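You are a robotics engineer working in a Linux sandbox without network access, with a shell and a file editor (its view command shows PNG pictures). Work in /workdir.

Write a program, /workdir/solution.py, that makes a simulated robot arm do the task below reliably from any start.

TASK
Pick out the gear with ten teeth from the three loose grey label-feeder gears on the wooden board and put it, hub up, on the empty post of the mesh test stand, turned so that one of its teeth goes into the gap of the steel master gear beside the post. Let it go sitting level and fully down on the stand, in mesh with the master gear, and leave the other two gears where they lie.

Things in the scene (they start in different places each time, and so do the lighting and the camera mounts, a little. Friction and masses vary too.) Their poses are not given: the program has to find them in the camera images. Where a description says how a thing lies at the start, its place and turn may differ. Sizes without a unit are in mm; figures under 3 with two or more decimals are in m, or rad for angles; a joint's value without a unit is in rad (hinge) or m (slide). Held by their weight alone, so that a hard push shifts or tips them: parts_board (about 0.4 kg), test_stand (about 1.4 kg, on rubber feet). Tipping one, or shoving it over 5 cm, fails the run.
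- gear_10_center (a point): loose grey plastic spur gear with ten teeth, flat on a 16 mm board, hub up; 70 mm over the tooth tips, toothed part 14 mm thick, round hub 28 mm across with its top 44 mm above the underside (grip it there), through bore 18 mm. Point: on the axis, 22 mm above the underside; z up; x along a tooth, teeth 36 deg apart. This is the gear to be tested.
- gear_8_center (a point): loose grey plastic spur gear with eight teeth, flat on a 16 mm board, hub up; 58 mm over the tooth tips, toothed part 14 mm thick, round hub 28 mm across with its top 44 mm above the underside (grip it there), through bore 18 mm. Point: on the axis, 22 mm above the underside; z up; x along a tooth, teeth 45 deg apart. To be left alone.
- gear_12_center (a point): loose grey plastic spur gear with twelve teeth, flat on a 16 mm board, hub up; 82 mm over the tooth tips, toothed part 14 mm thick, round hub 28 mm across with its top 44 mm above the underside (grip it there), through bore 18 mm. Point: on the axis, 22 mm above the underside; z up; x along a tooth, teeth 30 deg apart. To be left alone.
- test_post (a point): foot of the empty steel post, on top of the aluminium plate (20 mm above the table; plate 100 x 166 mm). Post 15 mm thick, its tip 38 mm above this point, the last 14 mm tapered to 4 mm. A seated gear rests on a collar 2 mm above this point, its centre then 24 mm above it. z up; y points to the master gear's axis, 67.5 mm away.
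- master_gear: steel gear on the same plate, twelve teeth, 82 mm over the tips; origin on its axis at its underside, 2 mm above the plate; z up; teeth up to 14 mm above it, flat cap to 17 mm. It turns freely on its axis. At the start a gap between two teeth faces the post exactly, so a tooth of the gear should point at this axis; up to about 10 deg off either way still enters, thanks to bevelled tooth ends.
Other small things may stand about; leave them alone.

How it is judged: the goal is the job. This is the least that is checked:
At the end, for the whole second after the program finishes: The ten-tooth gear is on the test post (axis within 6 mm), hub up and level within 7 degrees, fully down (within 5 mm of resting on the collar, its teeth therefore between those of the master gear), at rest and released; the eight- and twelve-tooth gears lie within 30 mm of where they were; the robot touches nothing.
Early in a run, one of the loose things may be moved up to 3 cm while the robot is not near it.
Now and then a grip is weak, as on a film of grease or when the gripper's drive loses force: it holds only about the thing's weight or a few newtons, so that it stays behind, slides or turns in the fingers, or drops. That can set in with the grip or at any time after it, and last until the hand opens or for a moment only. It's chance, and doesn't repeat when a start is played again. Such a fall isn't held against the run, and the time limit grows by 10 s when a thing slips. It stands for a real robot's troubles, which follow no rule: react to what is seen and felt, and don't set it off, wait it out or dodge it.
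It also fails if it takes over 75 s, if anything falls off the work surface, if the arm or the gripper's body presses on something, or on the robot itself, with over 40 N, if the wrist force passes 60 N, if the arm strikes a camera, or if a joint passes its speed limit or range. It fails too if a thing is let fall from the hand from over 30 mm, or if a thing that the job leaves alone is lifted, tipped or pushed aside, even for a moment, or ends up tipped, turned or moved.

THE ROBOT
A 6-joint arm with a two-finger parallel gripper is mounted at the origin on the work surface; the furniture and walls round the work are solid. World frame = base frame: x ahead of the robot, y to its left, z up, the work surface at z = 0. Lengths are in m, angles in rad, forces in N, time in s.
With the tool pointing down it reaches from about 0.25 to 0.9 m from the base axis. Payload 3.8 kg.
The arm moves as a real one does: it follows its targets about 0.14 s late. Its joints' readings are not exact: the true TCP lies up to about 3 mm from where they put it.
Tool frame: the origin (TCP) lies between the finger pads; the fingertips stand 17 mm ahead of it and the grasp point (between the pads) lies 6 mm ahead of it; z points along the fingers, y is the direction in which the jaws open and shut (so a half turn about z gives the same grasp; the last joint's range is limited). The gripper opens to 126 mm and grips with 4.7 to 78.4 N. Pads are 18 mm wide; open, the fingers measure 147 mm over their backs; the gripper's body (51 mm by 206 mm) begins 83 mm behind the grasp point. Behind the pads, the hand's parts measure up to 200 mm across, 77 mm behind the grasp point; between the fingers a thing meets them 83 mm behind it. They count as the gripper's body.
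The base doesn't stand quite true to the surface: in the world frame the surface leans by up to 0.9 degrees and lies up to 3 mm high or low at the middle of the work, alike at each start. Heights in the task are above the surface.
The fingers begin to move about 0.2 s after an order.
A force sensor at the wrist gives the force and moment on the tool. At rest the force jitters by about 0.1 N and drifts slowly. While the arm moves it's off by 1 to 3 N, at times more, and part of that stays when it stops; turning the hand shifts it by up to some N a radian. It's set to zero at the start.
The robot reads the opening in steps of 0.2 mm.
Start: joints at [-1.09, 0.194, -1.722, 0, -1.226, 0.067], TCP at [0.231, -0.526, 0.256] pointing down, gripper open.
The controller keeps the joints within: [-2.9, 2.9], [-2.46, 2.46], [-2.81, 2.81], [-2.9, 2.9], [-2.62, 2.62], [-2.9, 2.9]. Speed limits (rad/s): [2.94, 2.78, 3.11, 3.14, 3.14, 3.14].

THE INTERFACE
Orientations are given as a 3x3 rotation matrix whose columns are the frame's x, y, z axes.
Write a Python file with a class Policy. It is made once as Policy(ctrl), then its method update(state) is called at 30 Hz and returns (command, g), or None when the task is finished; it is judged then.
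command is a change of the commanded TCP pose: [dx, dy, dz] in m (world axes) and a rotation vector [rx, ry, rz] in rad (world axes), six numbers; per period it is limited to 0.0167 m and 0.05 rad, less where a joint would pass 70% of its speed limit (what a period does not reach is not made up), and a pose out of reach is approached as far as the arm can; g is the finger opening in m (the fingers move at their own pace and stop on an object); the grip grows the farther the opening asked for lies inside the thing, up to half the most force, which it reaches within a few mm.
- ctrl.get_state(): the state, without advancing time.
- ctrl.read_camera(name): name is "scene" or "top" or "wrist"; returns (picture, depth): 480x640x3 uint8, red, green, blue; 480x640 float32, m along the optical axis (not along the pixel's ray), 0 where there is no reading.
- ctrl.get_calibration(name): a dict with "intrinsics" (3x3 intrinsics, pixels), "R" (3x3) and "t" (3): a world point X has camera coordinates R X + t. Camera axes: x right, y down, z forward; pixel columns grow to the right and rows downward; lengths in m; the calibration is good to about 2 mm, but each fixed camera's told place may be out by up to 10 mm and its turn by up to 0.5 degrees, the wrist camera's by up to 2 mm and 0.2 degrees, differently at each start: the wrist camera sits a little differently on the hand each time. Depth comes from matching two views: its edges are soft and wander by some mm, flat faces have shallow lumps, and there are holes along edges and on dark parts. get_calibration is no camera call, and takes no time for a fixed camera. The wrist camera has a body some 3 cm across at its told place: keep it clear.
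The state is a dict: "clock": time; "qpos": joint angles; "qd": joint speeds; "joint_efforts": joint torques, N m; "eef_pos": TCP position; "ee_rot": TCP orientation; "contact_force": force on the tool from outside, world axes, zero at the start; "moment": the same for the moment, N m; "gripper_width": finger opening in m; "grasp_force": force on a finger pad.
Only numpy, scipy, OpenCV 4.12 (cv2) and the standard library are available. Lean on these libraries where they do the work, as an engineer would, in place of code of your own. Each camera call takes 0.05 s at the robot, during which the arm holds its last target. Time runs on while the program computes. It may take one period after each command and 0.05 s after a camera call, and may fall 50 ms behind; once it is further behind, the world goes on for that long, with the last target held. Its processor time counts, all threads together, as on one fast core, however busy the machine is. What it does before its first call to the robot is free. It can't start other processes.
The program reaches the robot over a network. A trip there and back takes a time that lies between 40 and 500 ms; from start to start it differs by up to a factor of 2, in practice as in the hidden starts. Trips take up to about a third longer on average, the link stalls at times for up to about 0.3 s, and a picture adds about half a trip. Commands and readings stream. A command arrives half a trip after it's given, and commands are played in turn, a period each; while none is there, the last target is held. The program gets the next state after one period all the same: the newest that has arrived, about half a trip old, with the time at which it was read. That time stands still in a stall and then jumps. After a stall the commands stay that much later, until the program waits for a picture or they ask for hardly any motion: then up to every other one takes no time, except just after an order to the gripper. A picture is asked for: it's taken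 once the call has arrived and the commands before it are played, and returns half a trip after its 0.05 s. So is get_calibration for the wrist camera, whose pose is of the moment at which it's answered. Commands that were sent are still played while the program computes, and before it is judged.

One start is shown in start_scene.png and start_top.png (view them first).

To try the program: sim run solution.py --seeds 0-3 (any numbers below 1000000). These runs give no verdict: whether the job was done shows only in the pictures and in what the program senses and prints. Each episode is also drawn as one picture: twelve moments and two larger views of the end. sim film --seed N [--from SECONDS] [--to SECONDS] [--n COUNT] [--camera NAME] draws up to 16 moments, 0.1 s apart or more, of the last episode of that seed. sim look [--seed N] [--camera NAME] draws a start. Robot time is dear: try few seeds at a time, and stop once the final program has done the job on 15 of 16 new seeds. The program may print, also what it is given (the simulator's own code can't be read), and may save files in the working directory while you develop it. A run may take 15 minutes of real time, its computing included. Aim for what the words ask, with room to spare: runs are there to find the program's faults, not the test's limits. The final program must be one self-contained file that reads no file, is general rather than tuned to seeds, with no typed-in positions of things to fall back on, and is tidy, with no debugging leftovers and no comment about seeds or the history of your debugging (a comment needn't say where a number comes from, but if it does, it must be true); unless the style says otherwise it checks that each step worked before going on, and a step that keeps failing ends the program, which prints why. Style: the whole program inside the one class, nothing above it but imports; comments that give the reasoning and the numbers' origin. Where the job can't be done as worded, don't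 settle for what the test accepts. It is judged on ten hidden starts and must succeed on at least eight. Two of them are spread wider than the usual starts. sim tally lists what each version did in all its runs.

```bash
cd /workdir; ls -la; sim --help; nproc; python3 -c "import numpy, scipy, cv2; print(numpy.__version__, scipy.__version__, cv2.__version__)"; python3 -c "import matplotlib"
```

View /workdir/start_scene.png

View /workdir/start_top.png

```text
total 896
drwxr-xr-x  3 agent agent   4096 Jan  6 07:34 .
drwxr-xr-x 23 root  root    4096 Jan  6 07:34 ..
drwxr-xr-x  2 agent agent   4096 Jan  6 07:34 pics
-rw-r--r--  1 agent agent 487117 Jan  1  1970 start_scene.png
-rw-r--r--  1 agent agent 415157 Jan  1  1970 start_top.png
usage: sim [-h] {run,look,film,tally} ...

positional arguments:
  {run,look,film,tally}

options:
  -h, --help            show this help message and exit
4
2.3.5 1.16.1 4.12.0
Traceback (most recent call last):
  File "<string>", line 1, in <module>
    import matplotlib
ModuleNotFoundError: No module named 'matplotlib'
```

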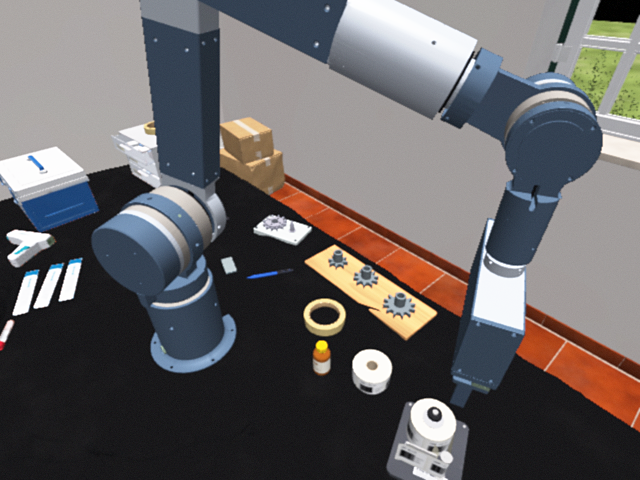

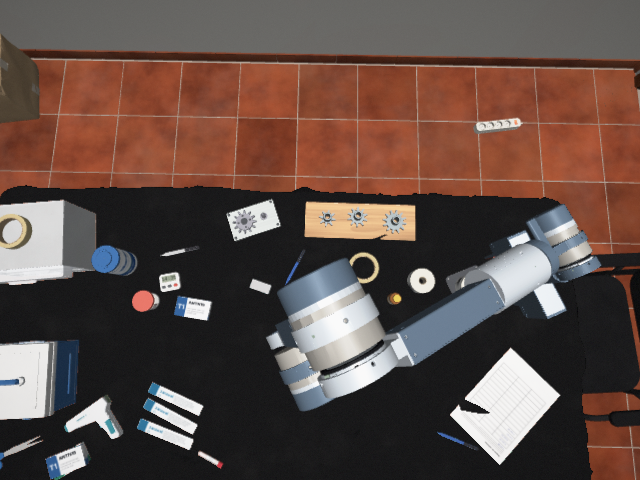

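```bash
cd /workdir; for c in run look film tally; do sim $c --help; done; for s in 1 2 3 4 5 6; do sim look --seed $s --camera top; done; sim look --seed 1 --camera wrist; ls pics
```

```text
usage: sim run [-h] [--seeds SEEDS] [--film] program

positional arguments:
  program

options:
  -h, --help     show this help message and exit
  --seeds SEEDS
  --film
usage: sim look [-h] [--seed SEED] [--camera CAMERA]

options:
  -h, --help       show this help message and exit
  --seed SEED
  --camera CAMERA
usage: sim film [-h] [--seed SEED] [--from START] [--to STOP] [--n N]
                [--camera CAMERA]

options:
  -h, --help       show this help message and exit
  --seed SEED
  --from START
  --to STOP
  --n N
  --camera CAMERA
usage: sim tally [-h] [program]

positional arguments:
  program

options:
  -h, --help  show this help message and exit
picture: /workdir/pics/look_1.png
picture: /workdir/pics/look_2.png
picture: /workdir/pics/look_3.png
picture: /workdir/pics/look_4.png
picture: /workdir/pics/look_5.png
picture: /workdir/pics/look_6.png
picture: /workdir/pics/look_7.png
look_1.png
look_2.png
look_3.png
look_4.png
look_5.png
look_6.png
look_7.png
```

```bash
cd /workdir; python3 -c "
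import cv2,numpy as np
I=[cv2.imread(f'pics/look_{i}.png') for i in range(1,7)]
print(I[0].shape)
cv2.imwrite('m.png',np.vstack([np.hstack(I[:3]),np.hstack(I[3:])]))"
```

View /workdir/m.png

View /workdir/pics/look_7.png

```text
(480, 640, 3)
```

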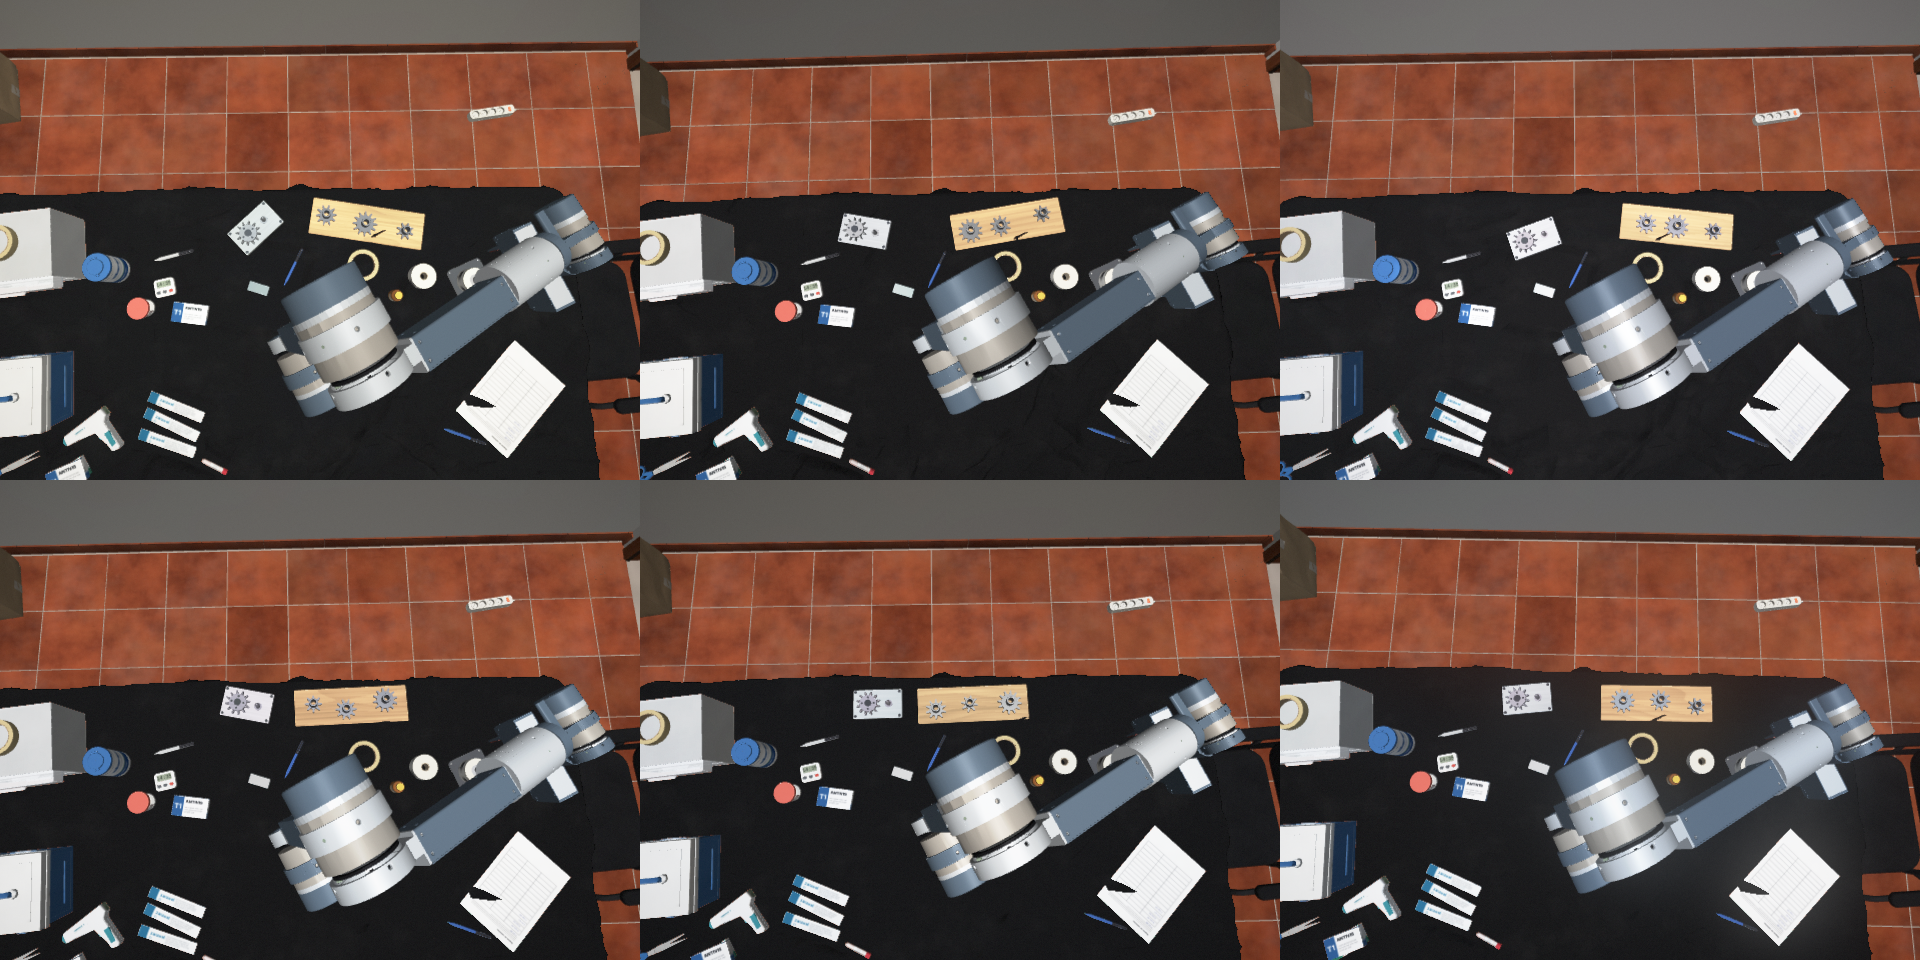

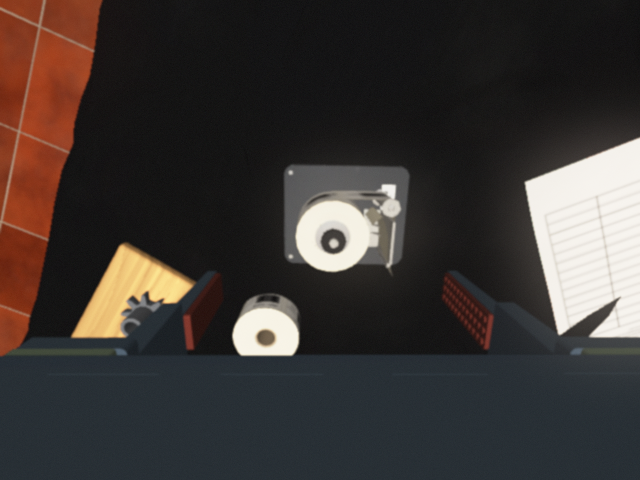

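```bash
cd /workdir; mkdir -p d; cat > probe0.py <<'E'
import numpy as np, pickle
class Policy:
    def __init__(s,c):
        s.c=c
    def update(s,st):
        np.set_printoptions(precision=4,suppress=True)
        print(st)
        o={'st':st}
        for n in ('top','scene','wrist'):
            o[n]=(s.c.read_camera(n),s.c.get_calibration(n)); k=o[n][1]
            print(n,k,-k['R'].T@k['t'],s.c.get_state()['clock'])
        k=o['wrist'][1]
        print(st['ee_rot'].T@k['R'].T, st['ee_rot'].T@(-k['R'].T@k['t']-st['eef_pos']))
        pickle.dump(o,open('/workdir/d/p0.pk','wb'))
        return None
E
sim run probe0.py --seeds 1; ls d
```

```text
seed 1: ran (3.28 s)
  peaks (forces smoothed over 0.04 s; joint_speed as a share of its limit): {'wrist_N': 0.08, 'joint_speed': 0.0}
  printed:
    {'clock': 0.0, 'qpos': array([-1.0898,  0.1942, -1.7234,  0.0001, -1.2257,  0.0672]), 'qd': array([-0.0003,  0.0006,  0.0083,  0.0002,  0.0033,  0.0031]), 'joint_efforts': array([  0.2065, -34.6367,  34.3365,  -0.8722,  -0.0362,   0.0066]), 'eef_pos': array([ 0.231 , -0.526 ,  0.2546]), 'ee_rot': array([[ 0.4021, -0.9156, -0.0007],
           [-0.9156, -0.4021,  0.0015],
           [-0.0017,  0.    , -1.    ]]), 'contact_force': array([0., 0., 0.]), 'moment': array([0.0066, 0.0044, 0.0025]), 'grasp_force': 0.0, 'gripper_width': 0.12620499999999998}
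    top {'intrinsics': array([[408.0625,   0.    , 313.6148],
           [  0.    , 408.0625, 236.3408],
           [  0.    ,   0.    ,   1.    ]]), 'R': array([[-0.019 , -0.9998,  0.0106],
           [-0.9891,  0.0172, -0.146 ],
           [ 0.1457, -0.0133, -0.9892]]), 't': array([0.0081, 0.3594, 1.3163])} [0.1638 0.0194 1.3545] 0.3667
    scene {'intrinsics': array([[374.6657,   0.    , 314.619 ],
           [  0.    , 374.6657, 247.5324],
           [  0.    ,   0.    ,   1.    ]]), 'R': array([[ 0.7589, -0.6511,  0.0028],
           [-0.3884, -0.4561, -0.8007],
           [ 0.5226,  0.6066, -0.599 ]]), 't': array([-0.2986,  0.2086,  0.8879])} [-0.1565 -0.6379  0.6998] 0.9583
    wrist {'intrinsics': array([[335.2758,   0.    , 313.6683],
           [  0.    , 335.2758, 234.3672],
           [  0.    ,   0.    ,   1.    ]]), 'R': array([[-0.9154, -0.4026, -0.0001],
           [-0.3886,  0.8836,  0.2612],
           [-0.1051,  0.2391, -0.9653]]), 't': array([0.0111, 0.5205, 0.5732])} [ 0.2726 -0.5925  0.4173] 1.8333
    [[ 0.0006 -0.9657 -0.2596]
     [ 1.      0.0006  0.    ]
     [ 0.0001 -0.2596  0.9657]] [ 0.0773 -0.0114 -0.1628]
1 run
p0.pk
```

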